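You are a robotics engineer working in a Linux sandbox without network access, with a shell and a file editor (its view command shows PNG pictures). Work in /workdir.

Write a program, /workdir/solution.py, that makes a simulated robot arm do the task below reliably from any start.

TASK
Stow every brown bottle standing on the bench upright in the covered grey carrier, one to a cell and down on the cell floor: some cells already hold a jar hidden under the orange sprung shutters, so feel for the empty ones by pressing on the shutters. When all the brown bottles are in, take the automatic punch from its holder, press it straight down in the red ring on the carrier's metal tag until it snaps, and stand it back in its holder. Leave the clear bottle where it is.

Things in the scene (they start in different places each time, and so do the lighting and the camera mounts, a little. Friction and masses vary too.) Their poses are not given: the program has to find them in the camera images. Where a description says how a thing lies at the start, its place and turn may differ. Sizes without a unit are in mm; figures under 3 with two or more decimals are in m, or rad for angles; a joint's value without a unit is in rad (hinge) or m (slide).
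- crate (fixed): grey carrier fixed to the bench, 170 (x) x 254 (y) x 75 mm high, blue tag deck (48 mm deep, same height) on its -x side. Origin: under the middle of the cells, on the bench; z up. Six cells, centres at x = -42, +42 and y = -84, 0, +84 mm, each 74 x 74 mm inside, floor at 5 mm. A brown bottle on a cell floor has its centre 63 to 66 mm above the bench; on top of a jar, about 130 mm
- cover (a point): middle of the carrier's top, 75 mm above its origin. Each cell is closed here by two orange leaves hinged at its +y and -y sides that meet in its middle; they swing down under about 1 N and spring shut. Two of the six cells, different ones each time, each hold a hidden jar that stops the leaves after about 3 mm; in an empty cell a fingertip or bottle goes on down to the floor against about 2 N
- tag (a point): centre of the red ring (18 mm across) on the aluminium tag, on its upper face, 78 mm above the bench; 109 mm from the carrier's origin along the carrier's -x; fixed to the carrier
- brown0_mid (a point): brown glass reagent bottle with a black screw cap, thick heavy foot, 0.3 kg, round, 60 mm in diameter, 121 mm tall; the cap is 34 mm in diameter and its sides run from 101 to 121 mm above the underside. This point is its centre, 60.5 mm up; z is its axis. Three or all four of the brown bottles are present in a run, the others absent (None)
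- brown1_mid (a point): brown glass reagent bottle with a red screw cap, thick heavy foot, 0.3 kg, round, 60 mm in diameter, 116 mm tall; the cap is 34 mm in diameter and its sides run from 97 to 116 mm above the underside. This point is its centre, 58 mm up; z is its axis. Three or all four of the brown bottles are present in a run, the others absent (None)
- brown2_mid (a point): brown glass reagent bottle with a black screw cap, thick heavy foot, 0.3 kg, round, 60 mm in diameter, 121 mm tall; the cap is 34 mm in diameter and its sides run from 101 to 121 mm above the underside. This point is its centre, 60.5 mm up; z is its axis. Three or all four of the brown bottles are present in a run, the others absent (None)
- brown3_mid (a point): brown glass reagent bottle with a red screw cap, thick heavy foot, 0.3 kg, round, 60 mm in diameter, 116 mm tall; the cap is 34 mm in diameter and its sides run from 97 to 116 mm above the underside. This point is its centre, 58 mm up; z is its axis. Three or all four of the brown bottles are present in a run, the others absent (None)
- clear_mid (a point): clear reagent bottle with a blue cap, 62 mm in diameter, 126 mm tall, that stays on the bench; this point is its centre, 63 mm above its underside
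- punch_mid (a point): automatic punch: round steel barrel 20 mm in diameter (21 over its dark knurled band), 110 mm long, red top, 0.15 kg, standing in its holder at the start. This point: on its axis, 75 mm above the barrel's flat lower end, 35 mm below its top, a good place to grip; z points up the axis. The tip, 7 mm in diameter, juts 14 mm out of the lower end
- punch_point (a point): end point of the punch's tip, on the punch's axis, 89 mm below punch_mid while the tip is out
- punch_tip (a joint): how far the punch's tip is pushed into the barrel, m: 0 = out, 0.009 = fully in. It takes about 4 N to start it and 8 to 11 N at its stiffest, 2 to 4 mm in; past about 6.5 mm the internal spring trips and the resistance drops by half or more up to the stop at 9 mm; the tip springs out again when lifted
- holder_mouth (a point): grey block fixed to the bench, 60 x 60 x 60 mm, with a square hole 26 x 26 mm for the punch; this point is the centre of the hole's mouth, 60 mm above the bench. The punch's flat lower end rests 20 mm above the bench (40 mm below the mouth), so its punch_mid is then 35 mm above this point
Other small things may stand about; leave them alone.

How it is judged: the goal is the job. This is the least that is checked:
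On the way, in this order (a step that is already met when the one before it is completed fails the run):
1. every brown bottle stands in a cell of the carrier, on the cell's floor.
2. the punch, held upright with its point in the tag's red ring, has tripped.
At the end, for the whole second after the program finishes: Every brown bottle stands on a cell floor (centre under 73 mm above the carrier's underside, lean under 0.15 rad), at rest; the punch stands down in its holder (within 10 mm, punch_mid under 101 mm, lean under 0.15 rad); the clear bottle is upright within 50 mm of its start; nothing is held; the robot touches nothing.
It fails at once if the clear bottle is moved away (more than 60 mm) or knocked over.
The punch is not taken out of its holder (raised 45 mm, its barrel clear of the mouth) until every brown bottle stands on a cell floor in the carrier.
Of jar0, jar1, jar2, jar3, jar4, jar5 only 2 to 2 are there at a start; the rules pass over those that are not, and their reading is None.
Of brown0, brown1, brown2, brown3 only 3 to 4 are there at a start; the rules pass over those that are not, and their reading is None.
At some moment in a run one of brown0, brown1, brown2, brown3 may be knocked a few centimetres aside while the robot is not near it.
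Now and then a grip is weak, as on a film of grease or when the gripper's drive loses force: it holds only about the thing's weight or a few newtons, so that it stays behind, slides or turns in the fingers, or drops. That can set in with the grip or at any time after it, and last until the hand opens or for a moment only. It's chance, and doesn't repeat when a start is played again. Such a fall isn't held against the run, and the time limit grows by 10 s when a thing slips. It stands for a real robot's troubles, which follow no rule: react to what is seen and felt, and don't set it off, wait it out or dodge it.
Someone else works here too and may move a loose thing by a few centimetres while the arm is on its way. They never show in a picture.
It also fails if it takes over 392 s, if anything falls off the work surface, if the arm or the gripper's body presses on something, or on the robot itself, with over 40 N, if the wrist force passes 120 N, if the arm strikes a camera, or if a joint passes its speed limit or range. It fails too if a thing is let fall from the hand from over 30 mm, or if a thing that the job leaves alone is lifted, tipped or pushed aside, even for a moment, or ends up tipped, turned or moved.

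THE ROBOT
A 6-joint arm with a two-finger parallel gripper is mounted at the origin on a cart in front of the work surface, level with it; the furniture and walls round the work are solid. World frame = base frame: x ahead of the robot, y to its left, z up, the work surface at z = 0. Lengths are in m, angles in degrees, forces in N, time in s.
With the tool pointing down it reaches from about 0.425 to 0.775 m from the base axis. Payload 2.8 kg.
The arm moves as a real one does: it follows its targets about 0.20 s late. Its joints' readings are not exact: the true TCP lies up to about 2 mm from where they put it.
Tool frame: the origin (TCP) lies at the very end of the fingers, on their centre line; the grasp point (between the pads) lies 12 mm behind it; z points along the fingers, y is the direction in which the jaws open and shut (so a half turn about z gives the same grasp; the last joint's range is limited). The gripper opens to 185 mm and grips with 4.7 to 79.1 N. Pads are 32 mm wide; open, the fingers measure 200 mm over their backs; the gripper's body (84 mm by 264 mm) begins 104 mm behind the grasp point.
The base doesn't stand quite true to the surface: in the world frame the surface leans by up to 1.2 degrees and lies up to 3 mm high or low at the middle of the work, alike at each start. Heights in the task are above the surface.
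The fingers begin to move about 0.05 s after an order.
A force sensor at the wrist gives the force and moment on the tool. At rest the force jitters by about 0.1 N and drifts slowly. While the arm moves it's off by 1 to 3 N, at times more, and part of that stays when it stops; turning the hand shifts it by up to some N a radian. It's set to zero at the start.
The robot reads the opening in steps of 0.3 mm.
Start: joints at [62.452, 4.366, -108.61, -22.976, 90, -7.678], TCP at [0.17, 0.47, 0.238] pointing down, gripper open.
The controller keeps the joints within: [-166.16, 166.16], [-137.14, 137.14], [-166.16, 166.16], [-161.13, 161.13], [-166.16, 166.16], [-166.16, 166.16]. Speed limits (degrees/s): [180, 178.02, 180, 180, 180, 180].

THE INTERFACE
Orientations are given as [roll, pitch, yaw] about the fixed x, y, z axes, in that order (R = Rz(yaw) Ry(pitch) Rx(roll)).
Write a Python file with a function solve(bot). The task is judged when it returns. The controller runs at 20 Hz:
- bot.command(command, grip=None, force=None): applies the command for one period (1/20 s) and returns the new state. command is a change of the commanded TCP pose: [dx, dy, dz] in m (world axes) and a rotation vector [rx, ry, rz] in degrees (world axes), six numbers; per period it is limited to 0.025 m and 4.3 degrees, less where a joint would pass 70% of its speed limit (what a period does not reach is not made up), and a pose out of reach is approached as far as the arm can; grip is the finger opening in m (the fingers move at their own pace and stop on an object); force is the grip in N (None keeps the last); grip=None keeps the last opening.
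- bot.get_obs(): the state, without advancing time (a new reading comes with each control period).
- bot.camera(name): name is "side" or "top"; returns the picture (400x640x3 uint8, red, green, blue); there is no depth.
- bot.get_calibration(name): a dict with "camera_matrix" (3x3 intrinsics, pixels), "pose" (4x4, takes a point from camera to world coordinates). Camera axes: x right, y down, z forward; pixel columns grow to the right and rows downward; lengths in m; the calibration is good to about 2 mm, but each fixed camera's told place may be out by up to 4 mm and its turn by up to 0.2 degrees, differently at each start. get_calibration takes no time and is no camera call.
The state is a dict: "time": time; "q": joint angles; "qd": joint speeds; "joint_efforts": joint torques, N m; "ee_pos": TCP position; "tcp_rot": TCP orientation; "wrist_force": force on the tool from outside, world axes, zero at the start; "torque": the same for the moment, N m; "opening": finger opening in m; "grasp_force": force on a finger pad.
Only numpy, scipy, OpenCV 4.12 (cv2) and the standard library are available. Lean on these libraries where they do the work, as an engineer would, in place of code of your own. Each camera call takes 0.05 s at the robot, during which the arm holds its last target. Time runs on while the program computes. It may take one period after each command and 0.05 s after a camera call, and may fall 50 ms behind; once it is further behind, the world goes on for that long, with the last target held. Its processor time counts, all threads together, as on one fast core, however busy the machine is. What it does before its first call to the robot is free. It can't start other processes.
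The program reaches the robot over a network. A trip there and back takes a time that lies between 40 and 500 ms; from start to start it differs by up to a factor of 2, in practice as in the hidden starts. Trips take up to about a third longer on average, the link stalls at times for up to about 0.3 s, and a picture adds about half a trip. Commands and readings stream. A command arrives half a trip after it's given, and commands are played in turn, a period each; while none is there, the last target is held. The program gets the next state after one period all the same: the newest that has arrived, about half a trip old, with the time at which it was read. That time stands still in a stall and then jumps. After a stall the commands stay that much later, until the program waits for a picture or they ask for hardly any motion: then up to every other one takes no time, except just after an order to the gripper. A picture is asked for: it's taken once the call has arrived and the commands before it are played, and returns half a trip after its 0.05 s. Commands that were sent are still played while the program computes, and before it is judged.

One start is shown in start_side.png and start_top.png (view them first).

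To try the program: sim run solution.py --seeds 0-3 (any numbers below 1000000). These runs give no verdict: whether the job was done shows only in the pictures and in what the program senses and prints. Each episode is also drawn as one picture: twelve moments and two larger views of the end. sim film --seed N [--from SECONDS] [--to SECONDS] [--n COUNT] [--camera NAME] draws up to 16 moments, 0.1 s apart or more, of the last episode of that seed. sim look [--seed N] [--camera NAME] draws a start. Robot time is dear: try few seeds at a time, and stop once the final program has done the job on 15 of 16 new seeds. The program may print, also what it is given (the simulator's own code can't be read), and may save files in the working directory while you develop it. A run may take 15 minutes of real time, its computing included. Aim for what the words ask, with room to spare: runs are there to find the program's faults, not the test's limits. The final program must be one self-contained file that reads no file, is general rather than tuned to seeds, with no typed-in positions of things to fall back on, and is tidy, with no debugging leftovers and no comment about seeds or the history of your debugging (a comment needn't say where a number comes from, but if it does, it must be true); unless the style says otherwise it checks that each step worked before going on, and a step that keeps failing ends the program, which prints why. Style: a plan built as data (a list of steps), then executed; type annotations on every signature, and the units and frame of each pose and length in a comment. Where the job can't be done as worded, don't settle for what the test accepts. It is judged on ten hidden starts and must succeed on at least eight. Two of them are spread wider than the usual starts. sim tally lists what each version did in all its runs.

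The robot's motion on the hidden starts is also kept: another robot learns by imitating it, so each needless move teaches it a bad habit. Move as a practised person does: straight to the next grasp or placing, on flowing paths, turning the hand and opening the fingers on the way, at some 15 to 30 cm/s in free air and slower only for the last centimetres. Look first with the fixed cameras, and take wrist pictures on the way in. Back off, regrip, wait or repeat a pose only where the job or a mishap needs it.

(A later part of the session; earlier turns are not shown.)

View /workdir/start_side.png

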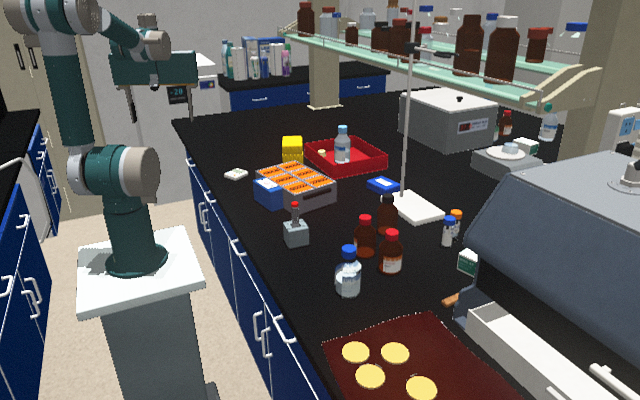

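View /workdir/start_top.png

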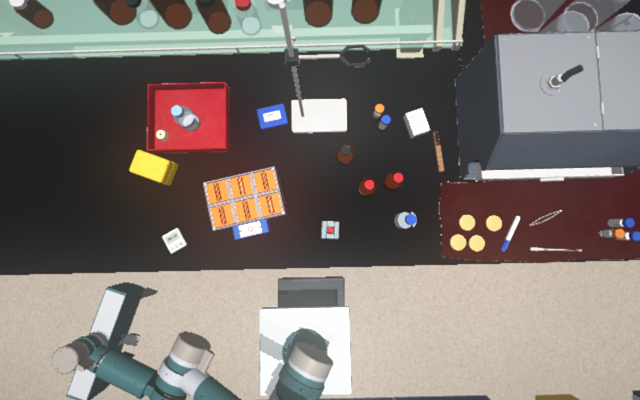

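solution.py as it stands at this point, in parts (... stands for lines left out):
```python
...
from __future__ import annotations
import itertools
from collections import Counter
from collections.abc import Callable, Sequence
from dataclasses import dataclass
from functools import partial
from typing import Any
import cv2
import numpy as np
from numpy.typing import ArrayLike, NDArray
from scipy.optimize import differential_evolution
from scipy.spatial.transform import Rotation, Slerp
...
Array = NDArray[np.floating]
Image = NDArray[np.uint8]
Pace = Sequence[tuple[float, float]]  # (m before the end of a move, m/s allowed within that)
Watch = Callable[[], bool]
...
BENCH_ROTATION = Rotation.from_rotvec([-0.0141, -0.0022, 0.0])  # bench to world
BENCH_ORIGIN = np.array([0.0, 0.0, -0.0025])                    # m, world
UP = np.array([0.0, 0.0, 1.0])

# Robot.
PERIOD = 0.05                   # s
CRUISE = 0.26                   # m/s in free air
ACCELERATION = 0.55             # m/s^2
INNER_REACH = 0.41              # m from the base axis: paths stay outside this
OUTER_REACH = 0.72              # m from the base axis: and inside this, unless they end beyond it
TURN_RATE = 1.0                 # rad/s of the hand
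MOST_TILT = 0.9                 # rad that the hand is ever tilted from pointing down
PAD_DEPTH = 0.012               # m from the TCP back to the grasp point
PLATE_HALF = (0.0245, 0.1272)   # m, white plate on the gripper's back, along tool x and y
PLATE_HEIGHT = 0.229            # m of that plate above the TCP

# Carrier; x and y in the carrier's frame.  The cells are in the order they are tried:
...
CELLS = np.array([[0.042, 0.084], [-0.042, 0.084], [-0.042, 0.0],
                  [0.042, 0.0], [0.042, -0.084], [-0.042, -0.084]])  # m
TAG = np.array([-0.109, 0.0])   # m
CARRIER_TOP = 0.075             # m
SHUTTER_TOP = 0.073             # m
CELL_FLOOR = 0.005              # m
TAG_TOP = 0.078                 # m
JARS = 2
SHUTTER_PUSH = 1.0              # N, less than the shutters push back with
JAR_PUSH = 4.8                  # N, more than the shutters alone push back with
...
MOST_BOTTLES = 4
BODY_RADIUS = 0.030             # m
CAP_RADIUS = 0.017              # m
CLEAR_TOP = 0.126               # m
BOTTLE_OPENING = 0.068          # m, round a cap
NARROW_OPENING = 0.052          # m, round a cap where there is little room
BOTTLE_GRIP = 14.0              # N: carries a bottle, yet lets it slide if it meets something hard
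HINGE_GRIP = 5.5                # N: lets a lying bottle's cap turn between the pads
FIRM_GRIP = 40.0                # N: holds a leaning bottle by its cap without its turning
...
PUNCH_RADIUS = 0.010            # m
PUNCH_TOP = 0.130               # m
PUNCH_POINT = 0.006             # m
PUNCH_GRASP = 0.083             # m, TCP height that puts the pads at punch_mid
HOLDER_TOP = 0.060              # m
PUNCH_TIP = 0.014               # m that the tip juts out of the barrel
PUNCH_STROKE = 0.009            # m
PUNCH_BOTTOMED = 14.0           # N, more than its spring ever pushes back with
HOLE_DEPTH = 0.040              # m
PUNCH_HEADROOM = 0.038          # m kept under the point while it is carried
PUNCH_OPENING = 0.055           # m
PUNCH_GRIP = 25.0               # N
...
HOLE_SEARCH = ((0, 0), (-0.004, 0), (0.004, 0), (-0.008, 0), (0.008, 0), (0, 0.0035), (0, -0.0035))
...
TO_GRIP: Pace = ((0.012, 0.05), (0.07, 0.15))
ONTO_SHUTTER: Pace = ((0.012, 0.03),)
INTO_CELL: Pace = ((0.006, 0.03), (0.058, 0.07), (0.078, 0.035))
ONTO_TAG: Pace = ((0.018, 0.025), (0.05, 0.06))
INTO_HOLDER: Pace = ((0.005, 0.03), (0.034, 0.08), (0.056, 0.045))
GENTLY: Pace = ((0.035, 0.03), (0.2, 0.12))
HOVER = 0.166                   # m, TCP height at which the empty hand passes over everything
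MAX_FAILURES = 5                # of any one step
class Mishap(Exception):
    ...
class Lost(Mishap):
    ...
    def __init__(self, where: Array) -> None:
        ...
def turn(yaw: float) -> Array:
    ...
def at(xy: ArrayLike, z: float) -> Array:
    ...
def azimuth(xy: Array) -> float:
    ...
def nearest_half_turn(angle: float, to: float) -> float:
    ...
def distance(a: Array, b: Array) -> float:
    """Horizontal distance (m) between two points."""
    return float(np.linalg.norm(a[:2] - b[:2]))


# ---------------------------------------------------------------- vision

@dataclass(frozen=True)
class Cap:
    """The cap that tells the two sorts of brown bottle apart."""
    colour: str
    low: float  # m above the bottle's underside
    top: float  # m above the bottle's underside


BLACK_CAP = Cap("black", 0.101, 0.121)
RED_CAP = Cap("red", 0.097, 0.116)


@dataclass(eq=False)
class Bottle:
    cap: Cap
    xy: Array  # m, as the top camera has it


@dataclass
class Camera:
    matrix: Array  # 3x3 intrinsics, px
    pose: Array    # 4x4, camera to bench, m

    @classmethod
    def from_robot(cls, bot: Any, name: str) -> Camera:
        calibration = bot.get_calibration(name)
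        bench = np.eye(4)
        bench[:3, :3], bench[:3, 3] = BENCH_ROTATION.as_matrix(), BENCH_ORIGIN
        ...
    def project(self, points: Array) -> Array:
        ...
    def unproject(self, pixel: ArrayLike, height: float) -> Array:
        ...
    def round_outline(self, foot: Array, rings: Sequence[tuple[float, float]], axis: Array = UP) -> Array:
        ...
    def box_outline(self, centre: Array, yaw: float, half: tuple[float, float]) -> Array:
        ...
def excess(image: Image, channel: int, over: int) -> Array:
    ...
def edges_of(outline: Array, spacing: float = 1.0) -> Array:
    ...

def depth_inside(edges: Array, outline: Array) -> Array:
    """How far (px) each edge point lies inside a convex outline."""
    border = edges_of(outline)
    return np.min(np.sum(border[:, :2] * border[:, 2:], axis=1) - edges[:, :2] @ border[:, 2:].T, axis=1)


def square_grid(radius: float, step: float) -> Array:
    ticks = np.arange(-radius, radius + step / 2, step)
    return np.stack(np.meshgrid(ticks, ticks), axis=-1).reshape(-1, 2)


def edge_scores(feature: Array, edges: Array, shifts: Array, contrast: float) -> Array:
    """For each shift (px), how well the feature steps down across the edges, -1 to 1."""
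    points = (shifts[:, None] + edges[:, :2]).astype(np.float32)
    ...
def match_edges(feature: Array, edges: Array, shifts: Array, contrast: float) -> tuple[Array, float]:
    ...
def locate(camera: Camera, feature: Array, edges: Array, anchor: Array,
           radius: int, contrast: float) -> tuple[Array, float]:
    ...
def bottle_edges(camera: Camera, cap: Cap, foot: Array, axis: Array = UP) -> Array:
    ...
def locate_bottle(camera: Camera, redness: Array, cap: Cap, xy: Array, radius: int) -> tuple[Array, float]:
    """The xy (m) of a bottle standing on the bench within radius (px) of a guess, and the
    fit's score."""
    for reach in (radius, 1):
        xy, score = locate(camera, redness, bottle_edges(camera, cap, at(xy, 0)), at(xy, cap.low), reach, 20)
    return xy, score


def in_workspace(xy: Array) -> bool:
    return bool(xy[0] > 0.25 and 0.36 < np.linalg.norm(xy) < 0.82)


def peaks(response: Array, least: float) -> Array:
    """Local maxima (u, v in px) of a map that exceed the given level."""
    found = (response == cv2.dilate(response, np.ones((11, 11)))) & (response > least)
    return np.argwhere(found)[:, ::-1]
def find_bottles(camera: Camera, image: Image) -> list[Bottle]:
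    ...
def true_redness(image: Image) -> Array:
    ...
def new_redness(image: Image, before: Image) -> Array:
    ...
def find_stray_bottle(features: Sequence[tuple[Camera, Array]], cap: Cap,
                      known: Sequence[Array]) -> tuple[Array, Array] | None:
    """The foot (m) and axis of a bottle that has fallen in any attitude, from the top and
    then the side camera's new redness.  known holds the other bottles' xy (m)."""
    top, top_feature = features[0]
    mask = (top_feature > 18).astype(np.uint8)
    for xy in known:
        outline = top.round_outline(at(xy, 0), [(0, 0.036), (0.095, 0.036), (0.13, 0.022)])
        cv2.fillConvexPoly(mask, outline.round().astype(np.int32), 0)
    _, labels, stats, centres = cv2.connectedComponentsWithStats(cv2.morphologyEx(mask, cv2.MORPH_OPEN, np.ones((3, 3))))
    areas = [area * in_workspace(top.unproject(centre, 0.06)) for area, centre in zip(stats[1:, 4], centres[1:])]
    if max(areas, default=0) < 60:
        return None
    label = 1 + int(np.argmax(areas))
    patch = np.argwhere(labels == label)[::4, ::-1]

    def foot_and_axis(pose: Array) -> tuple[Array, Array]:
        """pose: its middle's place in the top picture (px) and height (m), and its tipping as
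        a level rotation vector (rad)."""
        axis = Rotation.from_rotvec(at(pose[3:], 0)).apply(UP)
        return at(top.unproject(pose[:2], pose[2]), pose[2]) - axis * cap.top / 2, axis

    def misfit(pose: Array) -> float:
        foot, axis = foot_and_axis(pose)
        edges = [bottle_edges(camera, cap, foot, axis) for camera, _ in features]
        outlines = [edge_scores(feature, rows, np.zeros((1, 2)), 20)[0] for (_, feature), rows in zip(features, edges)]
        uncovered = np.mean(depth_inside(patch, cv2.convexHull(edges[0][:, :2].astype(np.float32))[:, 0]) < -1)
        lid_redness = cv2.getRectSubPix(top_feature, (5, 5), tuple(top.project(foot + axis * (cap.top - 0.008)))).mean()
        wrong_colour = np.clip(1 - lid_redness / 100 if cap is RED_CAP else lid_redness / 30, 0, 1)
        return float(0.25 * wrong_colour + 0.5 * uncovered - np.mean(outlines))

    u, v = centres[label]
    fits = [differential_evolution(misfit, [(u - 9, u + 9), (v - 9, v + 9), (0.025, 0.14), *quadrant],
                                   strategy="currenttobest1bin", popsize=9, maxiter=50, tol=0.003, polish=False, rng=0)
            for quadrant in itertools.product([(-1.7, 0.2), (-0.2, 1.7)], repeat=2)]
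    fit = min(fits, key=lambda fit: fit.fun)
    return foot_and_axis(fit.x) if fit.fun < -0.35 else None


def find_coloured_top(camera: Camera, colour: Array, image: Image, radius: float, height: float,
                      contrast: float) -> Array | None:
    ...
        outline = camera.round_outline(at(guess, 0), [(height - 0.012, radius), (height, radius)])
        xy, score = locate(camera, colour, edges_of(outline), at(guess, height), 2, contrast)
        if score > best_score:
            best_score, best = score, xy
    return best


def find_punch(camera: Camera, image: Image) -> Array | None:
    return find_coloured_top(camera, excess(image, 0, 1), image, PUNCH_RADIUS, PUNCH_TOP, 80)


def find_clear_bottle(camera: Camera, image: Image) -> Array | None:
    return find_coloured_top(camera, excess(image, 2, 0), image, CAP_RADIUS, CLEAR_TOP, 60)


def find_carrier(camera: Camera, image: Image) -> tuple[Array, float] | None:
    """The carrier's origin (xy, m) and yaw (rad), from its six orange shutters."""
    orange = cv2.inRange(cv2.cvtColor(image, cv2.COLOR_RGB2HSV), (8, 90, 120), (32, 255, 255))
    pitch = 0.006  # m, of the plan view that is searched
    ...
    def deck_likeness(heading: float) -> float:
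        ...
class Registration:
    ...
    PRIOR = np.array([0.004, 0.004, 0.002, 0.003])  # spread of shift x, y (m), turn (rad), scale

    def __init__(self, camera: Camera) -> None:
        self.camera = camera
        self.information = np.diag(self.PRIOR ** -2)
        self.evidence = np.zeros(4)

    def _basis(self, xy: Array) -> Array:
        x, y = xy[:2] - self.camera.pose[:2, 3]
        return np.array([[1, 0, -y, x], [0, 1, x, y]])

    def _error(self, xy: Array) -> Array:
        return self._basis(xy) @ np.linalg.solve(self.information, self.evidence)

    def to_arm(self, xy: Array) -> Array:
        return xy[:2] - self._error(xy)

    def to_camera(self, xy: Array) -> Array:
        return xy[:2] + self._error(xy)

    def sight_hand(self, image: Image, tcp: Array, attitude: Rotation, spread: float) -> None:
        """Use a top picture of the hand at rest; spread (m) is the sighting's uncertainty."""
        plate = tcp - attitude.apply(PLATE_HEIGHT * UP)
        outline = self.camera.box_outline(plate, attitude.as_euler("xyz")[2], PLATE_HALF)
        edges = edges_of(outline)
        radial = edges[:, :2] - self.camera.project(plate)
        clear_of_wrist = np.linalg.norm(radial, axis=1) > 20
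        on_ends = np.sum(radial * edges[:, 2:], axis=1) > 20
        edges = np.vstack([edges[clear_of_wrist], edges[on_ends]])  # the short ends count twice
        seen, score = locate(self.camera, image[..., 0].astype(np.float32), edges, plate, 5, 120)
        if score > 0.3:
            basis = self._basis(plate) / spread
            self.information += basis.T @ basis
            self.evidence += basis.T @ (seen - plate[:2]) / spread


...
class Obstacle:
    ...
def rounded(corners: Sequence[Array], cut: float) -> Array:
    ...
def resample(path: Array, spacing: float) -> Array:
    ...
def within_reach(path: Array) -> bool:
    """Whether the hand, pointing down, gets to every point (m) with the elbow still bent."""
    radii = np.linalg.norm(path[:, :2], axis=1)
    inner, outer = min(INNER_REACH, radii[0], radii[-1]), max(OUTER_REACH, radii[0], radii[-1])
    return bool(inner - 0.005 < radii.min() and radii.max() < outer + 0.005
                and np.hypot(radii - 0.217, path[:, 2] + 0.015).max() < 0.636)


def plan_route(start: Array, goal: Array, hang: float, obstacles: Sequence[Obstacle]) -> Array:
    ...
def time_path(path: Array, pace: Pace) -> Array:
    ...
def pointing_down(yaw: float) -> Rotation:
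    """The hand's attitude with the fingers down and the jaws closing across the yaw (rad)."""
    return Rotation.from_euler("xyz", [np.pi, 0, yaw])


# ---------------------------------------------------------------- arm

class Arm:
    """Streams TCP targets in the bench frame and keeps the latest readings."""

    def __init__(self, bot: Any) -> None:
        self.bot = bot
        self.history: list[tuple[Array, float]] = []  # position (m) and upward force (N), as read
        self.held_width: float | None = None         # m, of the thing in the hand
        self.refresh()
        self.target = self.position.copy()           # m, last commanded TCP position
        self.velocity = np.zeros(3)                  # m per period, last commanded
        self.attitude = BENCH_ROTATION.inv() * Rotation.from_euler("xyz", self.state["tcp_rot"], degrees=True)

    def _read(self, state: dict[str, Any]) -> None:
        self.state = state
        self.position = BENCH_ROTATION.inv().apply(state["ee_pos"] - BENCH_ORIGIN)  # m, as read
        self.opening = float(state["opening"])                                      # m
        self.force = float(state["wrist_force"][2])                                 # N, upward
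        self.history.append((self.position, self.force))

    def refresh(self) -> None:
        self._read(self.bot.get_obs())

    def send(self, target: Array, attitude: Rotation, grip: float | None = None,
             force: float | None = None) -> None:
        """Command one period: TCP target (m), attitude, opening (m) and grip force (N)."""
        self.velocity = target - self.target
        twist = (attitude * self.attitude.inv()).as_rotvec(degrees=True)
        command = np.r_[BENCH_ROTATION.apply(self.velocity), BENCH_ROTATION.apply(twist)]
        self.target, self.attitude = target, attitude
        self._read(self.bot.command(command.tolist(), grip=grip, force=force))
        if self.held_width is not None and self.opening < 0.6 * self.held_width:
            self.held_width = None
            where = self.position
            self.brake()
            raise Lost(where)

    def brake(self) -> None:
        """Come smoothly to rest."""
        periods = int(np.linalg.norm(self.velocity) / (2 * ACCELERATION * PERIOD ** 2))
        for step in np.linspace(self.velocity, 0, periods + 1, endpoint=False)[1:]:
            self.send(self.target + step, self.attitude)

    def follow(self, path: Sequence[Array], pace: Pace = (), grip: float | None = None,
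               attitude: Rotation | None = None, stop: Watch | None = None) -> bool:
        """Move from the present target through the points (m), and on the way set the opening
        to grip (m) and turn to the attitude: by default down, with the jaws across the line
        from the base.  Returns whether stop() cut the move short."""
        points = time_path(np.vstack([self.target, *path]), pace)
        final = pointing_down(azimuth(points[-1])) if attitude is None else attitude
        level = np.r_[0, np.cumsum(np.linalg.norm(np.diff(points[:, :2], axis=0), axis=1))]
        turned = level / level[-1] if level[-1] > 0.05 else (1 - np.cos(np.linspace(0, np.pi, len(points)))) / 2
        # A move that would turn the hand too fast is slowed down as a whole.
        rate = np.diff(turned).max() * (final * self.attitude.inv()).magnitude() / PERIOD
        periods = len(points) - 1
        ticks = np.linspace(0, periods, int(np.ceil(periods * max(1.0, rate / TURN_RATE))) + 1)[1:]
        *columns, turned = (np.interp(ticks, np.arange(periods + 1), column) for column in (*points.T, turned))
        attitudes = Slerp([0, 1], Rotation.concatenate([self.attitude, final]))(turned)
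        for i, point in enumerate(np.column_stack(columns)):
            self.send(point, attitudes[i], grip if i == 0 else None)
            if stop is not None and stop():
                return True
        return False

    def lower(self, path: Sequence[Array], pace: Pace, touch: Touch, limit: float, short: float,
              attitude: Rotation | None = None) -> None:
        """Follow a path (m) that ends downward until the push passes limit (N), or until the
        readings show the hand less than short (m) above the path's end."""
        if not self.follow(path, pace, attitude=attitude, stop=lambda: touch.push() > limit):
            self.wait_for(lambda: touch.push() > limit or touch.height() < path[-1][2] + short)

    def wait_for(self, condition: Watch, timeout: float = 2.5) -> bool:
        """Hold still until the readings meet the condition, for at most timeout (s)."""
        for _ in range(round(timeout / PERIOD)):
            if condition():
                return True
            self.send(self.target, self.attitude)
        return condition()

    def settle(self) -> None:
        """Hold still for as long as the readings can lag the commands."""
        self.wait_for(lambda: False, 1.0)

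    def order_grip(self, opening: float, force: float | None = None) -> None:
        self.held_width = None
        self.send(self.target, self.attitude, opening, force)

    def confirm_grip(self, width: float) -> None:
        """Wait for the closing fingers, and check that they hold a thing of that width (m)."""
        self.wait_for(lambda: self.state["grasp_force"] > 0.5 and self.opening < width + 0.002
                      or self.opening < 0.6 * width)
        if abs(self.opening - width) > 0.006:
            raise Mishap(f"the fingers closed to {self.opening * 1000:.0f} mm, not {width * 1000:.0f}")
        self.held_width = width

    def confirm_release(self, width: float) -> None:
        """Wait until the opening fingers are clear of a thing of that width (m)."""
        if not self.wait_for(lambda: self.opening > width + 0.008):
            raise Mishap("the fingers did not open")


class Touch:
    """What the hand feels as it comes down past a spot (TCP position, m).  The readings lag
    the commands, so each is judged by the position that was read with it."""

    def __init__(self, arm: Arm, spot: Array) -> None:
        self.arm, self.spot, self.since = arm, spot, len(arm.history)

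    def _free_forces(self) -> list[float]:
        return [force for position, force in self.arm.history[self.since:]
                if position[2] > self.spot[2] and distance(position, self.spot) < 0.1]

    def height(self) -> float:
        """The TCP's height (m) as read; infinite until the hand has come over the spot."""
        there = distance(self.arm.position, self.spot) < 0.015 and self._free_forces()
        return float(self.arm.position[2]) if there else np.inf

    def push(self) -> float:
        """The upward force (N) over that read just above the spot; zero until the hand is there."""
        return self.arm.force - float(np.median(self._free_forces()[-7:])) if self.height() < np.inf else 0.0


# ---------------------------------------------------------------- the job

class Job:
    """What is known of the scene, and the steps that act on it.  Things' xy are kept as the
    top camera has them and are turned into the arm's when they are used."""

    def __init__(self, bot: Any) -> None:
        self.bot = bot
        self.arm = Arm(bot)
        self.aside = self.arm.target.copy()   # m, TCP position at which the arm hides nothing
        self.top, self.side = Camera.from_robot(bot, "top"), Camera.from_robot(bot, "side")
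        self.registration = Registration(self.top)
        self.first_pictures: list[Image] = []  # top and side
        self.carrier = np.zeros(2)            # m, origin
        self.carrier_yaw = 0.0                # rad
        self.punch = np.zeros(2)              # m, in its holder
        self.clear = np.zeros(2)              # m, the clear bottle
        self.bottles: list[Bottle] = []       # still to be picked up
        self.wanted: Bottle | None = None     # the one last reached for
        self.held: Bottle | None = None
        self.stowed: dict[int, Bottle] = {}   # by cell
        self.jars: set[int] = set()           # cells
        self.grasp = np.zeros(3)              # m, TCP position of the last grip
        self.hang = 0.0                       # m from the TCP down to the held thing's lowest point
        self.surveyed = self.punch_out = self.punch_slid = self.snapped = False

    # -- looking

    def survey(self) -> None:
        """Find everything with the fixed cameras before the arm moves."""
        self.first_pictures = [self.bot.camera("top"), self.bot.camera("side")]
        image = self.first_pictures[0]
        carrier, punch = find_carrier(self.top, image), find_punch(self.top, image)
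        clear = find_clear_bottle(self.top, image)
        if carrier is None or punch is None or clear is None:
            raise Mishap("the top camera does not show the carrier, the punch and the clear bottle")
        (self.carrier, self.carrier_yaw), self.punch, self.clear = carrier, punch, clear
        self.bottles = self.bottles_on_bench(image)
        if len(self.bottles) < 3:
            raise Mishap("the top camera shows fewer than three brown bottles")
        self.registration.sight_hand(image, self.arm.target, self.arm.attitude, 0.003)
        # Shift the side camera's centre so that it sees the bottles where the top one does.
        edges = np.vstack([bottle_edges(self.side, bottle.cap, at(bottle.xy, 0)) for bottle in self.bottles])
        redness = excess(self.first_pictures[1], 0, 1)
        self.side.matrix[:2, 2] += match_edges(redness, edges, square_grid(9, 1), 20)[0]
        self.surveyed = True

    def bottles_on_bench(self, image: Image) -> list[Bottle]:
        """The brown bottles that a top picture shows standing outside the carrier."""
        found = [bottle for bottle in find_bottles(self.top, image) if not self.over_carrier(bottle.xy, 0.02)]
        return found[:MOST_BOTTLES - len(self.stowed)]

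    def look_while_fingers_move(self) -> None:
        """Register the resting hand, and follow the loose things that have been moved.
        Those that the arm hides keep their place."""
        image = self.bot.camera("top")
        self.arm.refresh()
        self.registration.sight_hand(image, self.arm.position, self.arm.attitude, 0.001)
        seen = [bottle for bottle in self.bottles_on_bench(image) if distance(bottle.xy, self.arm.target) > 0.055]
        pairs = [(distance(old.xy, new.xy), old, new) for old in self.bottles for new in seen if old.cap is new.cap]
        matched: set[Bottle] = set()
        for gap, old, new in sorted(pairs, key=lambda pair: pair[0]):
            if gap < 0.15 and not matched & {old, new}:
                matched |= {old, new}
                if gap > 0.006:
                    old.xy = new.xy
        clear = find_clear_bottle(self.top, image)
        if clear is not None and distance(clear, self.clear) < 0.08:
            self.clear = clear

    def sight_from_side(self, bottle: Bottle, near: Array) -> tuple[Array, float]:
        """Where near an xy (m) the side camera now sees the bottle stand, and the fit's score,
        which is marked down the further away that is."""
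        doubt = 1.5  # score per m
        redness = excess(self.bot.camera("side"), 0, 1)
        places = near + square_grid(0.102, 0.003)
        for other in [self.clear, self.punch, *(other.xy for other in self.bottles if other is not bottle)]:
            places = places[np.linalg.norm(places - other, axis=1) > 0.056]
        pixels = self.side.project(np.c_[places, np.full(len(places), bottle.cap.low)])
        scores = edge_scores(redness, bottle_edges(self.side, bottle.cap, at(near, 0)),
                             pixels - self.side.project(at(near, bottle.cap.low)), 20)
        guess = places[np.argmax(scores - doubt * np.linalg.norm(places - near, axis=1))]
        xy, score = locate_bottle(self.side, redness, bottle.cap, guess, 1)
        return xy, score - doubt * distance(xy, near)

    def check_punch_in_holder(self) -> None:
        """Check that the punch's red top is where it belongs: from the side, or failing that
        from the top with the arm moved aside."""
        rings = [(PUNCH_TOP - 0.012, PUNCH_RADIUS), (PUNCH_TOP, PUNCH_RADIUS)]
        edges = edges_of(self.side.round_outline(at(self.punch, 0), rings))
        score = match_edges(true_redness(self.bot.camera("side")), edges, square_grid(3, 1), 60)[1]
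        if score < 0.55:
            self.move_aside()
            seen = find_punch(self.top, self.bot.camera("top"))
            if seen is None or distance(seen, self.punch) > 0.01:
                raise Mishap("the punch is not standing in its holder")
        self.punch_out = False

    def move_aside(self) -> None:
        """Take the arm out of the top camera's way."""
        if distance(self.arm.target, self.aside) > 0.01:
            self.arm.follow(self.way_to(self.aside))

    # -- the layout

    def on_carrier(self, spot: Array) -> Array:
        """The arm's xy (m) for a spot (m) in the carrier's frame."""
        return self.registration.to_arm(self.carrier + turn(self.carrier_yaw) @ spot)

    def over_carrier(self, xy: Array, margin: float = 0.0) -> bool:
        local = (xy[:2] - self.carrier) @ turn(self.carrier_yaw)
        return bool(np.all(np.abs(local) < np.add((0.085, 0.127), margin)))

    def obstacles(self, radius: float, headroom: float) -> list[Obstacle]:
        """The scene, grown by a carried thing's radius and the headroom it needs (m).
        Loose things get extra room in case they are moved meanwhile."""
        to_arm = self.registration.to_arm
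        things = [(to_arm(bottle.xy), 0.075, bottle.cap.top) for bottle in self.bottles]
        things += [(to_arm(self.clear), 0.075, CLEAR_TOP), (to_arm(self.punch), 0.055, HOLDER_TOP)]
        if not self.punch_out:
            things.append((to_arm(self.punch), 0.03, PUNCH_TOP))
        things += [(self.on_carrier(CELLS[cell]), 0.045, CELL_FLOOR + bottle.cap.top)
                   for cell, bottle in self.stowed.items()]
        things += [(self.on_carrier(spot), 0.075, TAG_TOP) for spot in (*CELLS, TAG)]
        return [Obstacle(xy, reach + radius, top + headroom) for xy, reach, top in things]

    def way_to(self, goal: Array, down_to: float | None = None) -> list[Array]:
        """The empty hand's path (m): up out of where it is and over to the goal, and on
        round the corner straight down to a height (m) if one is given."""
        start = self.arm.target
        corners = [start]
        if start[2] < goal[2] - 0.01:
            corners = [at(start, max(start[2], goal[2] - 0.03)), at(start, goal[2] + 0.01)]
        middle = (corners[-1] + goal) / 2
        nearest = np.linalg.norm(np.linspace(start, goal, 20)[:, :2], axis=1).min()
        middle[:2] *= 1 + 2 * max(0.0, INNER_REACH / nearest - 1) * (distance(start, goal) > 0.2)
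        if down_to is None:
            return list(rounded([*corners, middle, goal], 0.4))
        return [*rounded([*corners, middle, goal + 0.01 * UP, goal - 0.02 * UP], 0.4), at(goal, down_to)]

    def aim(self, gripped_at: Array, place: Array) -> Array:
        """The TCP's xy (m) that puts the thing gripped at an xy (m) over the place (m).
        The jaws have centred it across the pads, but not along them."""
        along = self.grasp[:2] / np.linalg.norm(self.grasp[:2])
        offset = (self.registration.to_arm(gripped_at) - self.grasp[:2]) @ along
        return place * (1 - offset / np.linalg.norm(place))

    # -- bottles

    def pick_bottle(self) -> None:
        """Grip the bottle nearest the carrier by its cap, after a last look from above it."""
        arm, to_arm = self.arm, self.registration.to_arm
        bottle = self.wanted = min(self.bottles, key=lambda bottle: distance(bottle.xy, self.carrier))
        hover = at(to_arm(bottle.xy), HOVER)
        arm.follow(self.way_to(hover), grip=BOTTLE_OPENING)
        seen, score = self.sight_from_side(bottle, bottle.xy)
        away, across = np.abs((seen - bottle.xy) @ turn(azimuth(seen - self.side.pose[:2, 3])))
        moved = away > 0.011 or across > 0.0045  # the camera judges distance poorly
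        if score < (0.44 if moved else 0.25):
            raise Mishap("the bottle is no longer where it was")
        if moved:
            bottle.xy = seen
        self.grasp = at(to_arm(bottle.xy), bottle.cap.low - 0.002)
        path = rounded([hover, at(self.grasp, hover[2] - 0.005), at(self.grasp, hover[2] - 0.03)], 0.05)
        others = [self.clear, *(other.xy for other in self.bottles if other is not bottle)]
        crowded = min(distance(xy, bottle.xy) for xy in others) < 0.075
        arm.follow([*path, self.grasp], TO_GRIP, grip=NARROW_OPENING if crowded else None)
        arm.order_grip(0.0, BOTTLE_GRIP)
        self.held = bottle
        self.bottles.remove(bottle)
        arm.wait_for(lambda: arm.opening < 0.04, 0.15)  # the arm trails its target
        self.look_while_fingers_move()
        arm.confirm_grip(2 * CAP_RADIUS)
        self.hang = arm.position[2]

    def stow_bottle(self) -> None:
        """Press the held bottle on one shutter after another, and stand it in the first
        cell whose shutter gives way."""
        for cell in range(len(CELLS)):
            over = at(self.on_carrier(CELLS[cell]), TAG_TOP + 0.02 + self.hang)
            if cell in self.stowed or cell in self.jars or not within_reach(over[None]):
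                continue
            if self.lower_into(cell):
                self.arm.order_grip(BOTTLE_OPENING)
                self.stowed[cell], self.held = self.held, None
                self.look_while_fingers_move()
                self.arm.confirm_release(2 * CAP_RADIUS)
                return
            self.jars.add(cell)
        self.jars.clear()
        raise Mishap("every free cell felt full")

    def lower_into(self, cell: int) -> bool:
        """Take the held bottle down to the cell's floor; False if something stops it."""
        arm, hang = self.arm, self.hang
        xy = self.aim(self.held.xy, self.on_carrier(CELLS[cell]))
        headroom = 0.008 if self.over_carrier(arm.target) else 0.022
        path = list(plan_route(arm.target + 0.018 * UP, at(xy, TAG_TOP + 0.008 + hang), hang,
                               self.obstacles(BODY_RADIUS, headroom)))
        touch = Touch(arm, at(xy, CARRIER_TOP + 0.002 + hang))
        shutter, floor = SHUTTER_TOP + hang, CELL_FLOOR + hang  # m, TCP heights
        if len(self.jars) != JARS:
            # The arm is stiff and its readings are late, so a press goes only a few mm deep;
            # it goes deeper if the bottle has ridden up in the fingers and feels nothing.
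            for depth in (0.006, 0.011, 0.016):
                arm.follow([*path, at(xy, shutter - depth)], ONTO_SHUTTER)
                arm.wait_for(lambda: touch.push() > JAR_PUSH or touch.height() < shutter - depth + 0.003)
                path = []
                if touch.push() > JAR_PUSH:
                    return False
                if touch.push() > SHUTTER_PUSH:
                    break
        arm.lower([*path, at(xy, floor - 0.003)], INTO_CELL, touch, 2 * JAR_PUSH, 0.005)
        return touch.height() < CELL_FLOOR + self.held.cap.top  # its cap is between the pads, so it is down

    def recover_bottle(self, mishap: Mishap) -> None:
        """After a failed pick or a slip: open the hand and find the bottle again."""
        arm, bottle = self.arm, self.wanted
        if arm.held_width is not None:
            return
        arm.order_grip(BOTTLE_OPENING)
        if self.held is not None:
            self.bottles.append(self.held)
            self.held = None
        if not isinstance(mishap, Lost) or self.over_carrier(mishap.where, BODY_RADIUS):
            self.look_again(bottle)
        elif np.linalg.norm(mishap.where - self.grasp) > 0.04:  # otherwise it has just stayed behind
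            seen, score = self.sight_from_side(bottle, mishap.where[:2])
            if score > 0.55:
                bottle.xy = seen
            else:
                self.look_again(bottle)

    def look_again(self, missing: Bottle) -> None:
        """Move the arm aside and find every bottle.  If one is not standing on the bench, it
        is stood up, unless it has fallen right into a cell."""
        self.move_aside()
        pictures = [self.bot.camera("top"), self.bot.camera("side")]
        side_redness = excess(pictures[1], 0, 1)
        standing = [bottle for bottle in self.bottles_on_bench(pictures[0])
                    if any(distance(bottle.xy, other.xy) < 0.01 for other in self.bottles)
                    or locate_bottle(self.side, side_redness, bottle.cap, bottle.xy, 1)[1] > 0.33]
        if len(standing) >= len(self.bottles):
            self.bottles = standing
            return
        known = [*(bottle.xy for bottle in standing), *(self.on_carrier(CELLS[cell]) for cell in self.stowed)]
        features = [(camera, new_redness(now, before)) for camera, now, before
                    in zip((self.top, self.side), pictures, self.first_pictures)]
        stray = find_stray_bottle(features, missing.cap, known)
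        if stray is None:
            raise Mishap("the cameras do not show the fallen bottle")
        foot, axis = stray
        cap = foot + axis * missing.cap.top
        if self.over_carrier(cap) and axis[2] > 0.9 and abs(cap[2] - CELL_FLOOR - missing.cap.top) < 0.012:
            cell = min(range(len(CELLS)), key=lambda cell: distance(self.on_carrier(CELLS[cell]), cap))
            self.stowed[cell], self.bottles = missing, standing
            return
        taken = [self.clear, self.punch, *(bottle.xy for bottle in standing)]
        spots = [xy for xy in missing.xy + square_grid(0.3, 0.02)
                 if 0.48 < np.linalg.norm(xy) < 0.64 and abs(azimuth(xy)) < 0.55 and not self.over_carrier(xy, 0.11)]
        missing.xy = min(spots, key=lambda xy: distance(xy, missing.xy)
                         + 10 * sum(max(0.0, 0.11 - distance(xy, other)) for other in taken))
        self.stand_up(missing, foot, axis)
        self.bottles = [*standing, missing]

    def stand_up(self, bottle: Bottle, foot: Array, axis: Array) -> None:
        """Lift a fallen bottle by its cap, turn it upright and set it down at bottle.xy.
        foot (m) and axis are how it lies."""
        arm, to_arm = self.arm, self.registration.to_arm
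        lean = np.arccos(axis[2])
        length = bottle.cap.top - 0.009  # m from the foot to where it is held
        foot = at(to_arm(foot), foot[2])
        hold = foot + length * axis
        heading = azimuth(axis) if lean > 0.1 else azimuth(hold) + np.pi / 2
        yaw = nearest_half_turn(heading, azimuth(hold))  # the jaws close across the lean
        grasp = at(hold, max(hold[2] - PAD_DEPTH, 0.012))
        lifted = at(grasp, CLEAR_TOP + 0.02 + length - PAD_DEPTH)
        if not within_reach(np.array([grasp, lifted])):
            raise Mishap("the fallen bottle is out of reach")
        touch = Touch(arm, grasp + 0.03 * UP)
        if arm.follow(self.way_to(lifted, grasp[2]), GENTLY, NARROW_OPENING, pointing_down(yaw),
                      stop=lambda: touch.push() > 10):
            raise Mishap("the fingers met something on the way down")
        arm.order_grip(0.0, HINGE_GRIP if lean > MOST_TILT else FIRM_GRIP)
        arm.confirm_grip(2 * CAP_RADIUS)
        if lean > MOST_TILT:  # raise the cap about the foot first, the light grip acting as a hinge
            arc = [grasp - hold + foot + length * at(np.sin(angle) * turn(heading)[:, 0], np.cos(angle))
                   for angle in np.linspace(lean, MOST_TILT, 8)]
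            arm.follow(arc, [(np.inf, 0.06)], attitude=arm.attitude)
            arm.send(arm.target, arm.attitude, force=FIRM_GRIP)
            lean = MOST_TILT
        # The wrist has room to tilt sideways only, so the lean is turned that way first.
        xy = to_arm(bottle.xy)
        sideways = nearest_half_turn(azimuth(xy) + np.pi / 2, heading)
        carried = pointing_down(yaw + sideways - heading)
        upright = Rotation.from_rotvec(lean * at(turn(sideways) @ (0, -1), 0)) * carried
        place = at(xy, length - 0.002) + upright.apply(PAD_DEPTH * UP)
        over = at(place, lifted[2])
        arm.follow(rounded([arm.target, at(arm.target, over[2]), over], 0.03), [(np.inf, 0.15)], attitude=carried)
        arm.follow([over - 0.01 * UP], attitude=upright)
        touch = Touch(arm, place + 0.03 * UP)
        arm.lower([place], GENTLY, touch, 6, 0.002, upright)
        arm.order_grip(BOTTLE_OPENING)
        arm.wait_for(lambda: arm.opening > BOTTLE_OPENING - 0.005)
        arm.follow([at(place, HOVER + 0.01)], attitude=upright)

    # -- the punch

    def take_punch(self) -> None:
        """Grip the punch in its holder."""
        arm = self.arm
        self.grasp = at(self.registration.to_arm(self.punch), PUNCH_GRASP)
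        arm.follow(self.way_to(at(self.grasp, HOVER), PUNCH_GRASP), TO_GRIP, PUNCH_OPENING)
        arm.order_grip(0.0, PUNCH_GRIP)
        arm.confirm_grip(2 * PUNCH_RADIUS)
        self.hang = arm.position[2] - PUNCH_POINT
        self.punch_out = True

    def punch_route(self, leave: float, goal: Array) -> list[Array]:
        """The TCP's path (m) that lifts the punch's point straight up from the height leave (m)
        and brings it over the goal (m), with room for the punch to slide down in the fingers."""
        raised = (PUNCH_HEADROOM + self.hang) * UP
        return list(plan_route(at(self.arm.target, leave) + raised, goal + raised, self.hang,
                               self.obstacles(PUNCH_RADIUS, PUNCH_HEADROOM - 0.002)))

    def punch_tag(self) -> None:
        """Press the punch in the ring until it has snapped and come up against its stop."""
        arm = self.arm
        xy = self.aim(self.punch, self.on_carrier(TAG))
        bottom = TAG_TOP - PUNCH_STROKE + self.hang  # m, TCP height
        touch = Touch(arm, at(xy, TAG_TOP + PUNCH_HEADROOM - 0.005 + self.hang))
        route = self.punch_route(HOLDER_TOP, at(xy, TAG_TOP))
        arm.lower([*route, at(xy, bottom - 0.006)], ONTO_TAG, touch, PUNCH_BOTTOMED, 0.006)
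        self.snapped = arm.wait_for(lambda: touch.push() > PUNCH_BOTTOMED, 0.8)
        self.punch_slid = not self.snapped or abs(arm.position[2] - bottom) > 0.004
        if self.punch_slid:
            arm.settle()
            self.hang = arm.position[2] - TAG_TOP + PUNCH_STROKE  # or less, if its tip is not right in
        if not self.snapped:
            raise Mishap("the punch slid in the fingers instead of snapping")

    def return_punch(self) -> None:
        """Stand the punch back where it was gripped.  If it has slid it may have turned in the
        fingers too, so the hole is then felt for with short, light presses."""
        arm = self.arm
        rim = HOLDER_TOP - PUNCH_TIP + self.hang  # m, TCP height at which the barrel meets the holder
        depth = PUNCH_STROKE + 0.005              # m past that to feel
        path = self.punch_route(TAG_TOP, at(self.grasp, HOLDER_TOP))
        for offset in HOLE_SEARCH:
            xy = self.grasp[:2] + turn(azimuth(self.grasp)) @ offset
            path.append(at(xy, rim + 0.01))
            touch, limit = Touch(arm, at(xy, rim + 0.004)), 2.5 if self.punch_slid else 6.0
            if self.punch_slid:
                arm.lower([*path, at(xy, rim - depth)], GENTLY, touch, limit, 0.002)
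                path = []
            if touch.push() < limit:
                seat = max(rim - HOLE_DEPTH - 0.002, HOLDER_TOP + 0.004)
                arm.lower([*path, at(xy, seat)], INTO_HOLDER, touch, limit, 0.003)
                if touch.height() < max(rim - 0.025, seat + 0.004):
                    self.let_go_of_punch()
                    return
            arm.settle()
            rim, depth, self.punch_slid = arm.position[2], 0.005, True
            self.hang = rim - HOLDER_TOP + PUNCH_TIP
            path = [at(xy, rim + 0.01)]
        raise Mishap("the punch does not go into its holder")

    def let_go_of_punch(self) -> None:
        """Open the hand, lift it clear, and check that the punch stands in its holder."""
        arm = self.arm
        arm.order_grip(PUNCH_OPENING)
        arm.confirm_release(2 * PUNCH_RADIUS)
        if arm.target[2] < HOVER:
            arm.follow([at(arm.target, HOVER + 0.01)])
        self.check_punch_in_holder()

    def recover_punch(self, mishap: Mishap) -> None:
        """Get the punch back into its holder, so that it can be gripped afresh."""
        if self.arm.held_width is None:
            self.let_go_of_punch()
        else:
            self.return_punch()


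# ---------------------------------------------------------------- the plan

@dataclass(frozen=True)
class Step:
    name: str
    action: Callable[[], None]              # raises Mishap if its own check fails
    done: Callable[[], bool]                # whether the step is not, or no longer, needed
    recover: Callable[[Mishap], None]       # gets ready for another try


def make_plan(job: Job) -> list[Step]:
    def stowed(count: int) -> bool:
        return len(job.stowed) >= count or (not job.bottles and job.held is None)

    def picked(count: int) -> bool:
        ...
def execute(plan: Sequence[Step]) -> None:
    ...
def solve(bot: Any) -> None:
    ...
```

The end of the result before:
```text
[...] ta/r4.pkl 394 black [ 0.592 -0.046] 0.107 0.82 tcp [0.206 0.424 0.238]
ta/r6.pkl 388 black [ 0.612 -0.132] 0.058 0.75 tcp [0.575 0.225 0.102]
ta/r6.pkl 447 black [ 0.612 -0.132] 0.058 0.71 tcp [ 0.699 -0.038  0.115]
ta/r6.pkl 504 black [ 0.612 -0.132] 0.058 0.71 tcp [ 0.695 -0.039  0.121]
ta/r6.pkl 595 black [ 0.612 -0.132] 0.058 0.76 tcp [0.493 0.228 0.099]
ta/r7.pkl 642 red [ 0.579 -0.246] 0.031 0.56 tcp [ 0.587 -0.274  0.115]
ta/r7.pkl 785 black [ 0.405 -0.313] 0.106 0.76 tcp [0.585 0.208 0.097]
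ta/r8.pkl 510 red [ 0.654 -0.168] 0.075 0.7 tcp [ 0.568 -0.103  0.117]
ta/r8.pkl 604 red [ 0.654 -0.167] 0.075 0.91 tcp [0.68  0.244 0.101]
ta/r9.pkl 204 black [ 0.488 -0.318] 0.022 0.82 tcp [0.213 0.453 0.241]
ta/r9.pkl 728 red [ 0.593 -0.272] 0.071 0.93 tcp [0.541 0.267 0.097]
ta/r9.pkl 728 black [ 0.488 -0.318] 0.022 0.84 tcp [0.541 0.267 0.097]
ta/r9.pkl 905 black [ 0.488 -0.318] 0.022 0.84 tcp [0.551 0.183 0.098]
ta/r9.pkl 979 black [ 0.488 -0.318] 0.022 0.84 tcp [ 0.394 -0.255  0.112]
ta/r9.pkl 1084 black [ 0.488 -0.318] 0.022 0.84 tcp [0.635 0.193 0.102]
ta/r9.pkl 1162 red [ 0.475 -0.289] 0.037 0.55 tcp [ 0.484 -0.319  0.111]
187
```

```bash
cd /workdir && cat > /tmp/e.py <<'E'
exec(open('/workdir/dev/ed.py').read())
rep('''    colour: str
    low: float ''','''    low: float ''')
rep('''BLACK_CAP = Cap("black", 0.101, 0.121)
RED_CAP = Cap("red", 0.097, 0.116)''','''BLACK_CAP = Cap(0.101, 0.121)
RED_CAP = Cap(0.097, 0.116)''')
rep('''class Bottle:
    cap: Cap''','''class Bottle:
    """A brown bottle and where it stands, or last stood, on the bench."""
    cap: Cap''')
rep('''class Camera:
    matrix''','''class Camera:
    """A fixed pinhole camera."""
    matrix''')
rep('''TURN_RATE = 1.0 ''','''REACH_CENTRE = (0.217, -0.015)  # m out from the base axis and up: centre of the arc that bounds the reach
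REACH_RADIUS = 0.636            # m, of that arc
TURN_RATE = 1.0 ''')
rep('''    return bool(inner - 0.005 < radii.min() and radii.max() < outer + 0.005
                and np.hypot(radii - 0.217, path[:, 2] + 0.015).max() < 0.636)''',
'''    stretch = np.linalg.norm(np.c_[radii, path[:, 2]] - REACH_CENTRE, axis=1).max()
    return bool(inner - 0.005 < radii.min() and radii.max() < outer + 0.005 and stretch < REACH_RADIUS)''')
rep('''def square_grid(radius: float, step: float) -> Array:
''','''def square_grid(radius: float, step: float) -> Array:
    """Rows of offsets [x, y] that fill a square, in the unit of its half side and the step."""
''')
rep('''def in_workspace(xy: Array) -> bool:
''','''def in_workspace(xy: Array) -> bool:
    """Whether an xy (m) is on the part of the bench that the arm works on."""
''')
rep('''    _, labels, stats, centres = cv2.connectedComponentsWithStats(cv2.morphologyEx(mask, cv2.MORPH_OPEN, np.ones((3, 3))))
''','''    mask = cv2.morphologyEx(mask, cv2.MORPH_OPEN, np.ones((3, 3)))
    _, labels, stats, centres = cv2.connectedComponentsWithStats(mask)
''')
rep('''        outlines = [edge_scores(feature, rows, np.zeros((1, 2)), 20)[0] for (_, feature), rows in zip(features, edges)]
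''','''        outlines = [edge_scores(feature, rows, np.zeros((1, 2)), 20)[0]
                    for (_, feature), rows in zip(features, edges)]
''')
rep('''        lid_redness = cv2.getRectSubPix(top_feature, (5, 5), tuple(top.project(foot + axis * (cap.top - 0.008)))).mean()
''','''        lid = top.project(foot + axis * (cap.top - 0.008))
        lid_redness = cv2.getRectSubPix(top_feature, (5, 5), tuple(lid)).mean()
''')
rep('''                                   strategy="currenttobest1bin", popsize=9, maxiter=50, tol=0.003, polish=False, rng=0)''',
'''                                   strategy="currenttobest1bin", popsize=9, maxiter=50, tol=0.003,
                                   polish=False, rng=0)''')
rep('''def find_punch(camera: Camera, image: Image) -> Array | None:
''','''def find_punch(camera: Camera, image: Image) -> Array | None:
    """The xy (m) of the punch standing in its holder."""
''')
rep('''def find_clear_bottle(camera: Camera, image: Image) -> Array | None:
''','''def find_clear_bottle(camera: Camera, image: Image) -> Array | None:
    """The xy (m) of the clear bottle."""
''')
rep('''    def to_arm(self, xy: Array) -> Array:
        return xy[:2] - self._error(xy)

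    def to_camera(self, xy: Array) -> Array:
        return xy[:2] + self._error(xy)
''','''    def to_arm(self, xy: Array) -> Array:
        """The arm's xy (m) for the top camera's xy (m)."""
        return xy[:2] - self._basis(xy) @ np.linalg.solve(self.information, self.evidence)
''')
rep('''    def _error(self, xy: Array) -> Array:
        return self._basis(xy) @ np.linalg.solve(self.information, self.evidence)

''','')
rep('''    def _basis(self, xy: Array) -> Array:
''','''    def _basis(self, xy: Array) -> Array:
        """How the shift, turn and scale move an xy (m)."""
''')
rep('''        """Use a top picture of the hand at rest; spread (m) is the sighting's uncertainty."""''',
'''        """Use a top picture of the hand at rest at tcp (m); spread (m) is the sighting's uncertainty."""''')
rep('''        self.held_width: float | None = None         # m, of the thing in the hand
        self.refresh()
        self.target = self.position.copy()           # m, last commanded TCP position
        self.velocity = np.zeros(3)                  # m per period, last commanded
''','''        self.held_width: float | None = None          # m, of the thing in the hand
        self.refresh()
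        self.target = self.position.copy()            # m, last commanded TCP position
        self.velocity = np.zeros(3)                   # m per period, last commanded
''')
rep('''    def order_grip(self, opening: float, force: float | None = None) -> None:
''','''    def order_grip(self, opening: float, force: float | None = None) -> None:
        """Start the fingers toward an opening (m), with a grip force (N)."""
''')
between('''        self.aside = self.arm.target.copy()''','''        self.surveyed = self.punch_out''',
'''        self.aside = self.arm.target.copy()    # m, TCP position at which the arm hides nothing
        self.top, self.side = Camera.from_robot(bot, "top"), Camera.from_robot(bot, "side")
        self.registration = Registration(self.top)
        self.first_pictures: list[Image] = []  # top and side
        self.carrier = np.zeros(2)             # m, origin
        self.carrier_yaw = 0.0                 # rad
        self.punch = np.zeros(2)               # m, in its holder
        self.clear = np.zeros(2)               # m, the clear bottle
        self.bottles: list[Bottle] = []        # still to be picked up
        self.wanted: Bottle | None = None      # the one last reached for
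        self.held: Bottle | None = None
        self.stowed: dict[int, Bottle] = {}    # by cell
        self.jars: set[int] = set()            # cells
        self.grasp = np.zeros(3)               # m, TCP position of the last grip
        self.hang = 0.0                        # m from the TCP down to the held thing's lowest point
''')
rep('''        """Register the resting hand, and follow the loose things that have been moved.
        Those that the arm hides keep their place."""''',
'''        """Register the resting hand, follow the loose things that have been moved, and add any
        bottle not seen before.  Things that the arm hides keep their place."""''')
rep('''                    old.xy = new.xy
''','''                    old.xy = new.xy
        unknown = [new for new in seen if all(distance(new.xy, old.xy) > 1.5 * BODY_RADIUS for old in self.bottles)]
        self.bottles += unknown[:MOST_BOTTLES - len(self.bottles) - len(self.stowed) - (self.held is not None)]
''')
rep('''    def over_carrier(self, xy: Array, margin: float = 0.0) -> bool:
''','''    def over_carrier(self, xy: Array, margin: float = 0.0) -> bool:
        """Whether an xy (m) is within a margin (m) of the carrier's cells."""
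''')
rep('''    name: str
    action: Callable[[], None]              # raises Mishap if its own check fails
    done: Callable[[], bool]                # whether the step is not, or no longer, needed
    recover: Callable[[Mishap], None]       # gets ready for another try


def make_plan(job: Job) -> list[Step]:
''','''    name: str
    action: Callable[[], None]         # raises Mishap if its own check fails
    done: Callable[[], bool]           # whether the step is not, or no longer, needed
    recover: Callable[[Mishap], None]  # gets ready for another try


def make_plan(job: Job) -> list[Step]:
    """The whole job as a list of steps."""
''')
save()
E
python3 /tmp/e.py && sed -n '/^class Job/,/# -- looking/p' solution.py; python3 -m pyflakes solution.py; awk 'length>120{print FILENAME": "FNR": "length}' solution.py; python3 - <<'E'
import ast,re
src=open('/workdir/solution.py').read();t=ast.parse(src)
for n in ast.walk(t):
    if isinstance(n,ast.FunctionDef):
        if n.returns is None or any(a.annotation is None and a.arg not in('self','cls') for a in n.args.args): print('unannotated',n.name)
        if len(re.findall(r'\b'+n.name+r'\b',src))<2: print('unused',n.name)
for n in t.body:
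    if isinstance(n,(ast.Assign,ast.AnnAssign)):
        nm=(n.targets[0] if isinstance(n,ast.Assign) else n.target).id
        if len(re.findall(r'\b'+nm+r'\b',src))<2: print('unused',nm)
E
python3 dev/t8.py
```

```text
class Job:
    """What is known of the scene, and the steps that act on it.  Things' xy are kept as the
    top camera has them and are turned into the arm's when they are used."""

    def __init__(self, bot: Any) -> None:
        self.bot = bot
        self.arm = Arm(bot)
        self.aside = self.arm.target.copy()    # m, TCP position at which the arm hides nothing
        self.top, self.side = Camera.from_robot(bot, "top"), Camera.from_robot(bot, "side")
        self.registration = Registration(self.top)
        self.first_pictures: list[Image] = []  # top and side
        self.carrier = np.zeros(2)             # m, origin
        self.carrier_yaw = 0.0                 # rad
        self.punch = np.zeros(2)               # m, in its holder
        self.clear = np.zeros(2)               # m, the clear bottle
        self.bottles: list[Bottle] = []        # still to be picked up
        self.wanted: Bottle | None = None      # the one last reached for
        self.held: Bottle | None = None
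        self.stowed: dict[int, Bottle] = {}    # by cell
        self.jars: set[int] = set()            # cells
        self.grasp = np.zeros(3)               # m, TCP position of the last grip
        self.hang = 0.0                        # m from the TCP down to the held thing's lowest point
        self.surveyed = self.punch_out = self.punch_slid = self.snapped = False

    # -- looking
14 0.7 differs 3 3 0.00011400696734934785 4.8460657424589126e-05 0.003440164606155215
122 0.7 differs 3 4 7.30742881795766e-05 2.64417377431964e-05 7.671495267861605e-05
[  0.486   0.067 -12.324   0.595   0.432   0.422   0.428   0.577  -0.455] [ 0.682  0.292 12.412  0.791  0.619  0.633  0.622  0.725 -0.24 ] 0.09967571993668874
```

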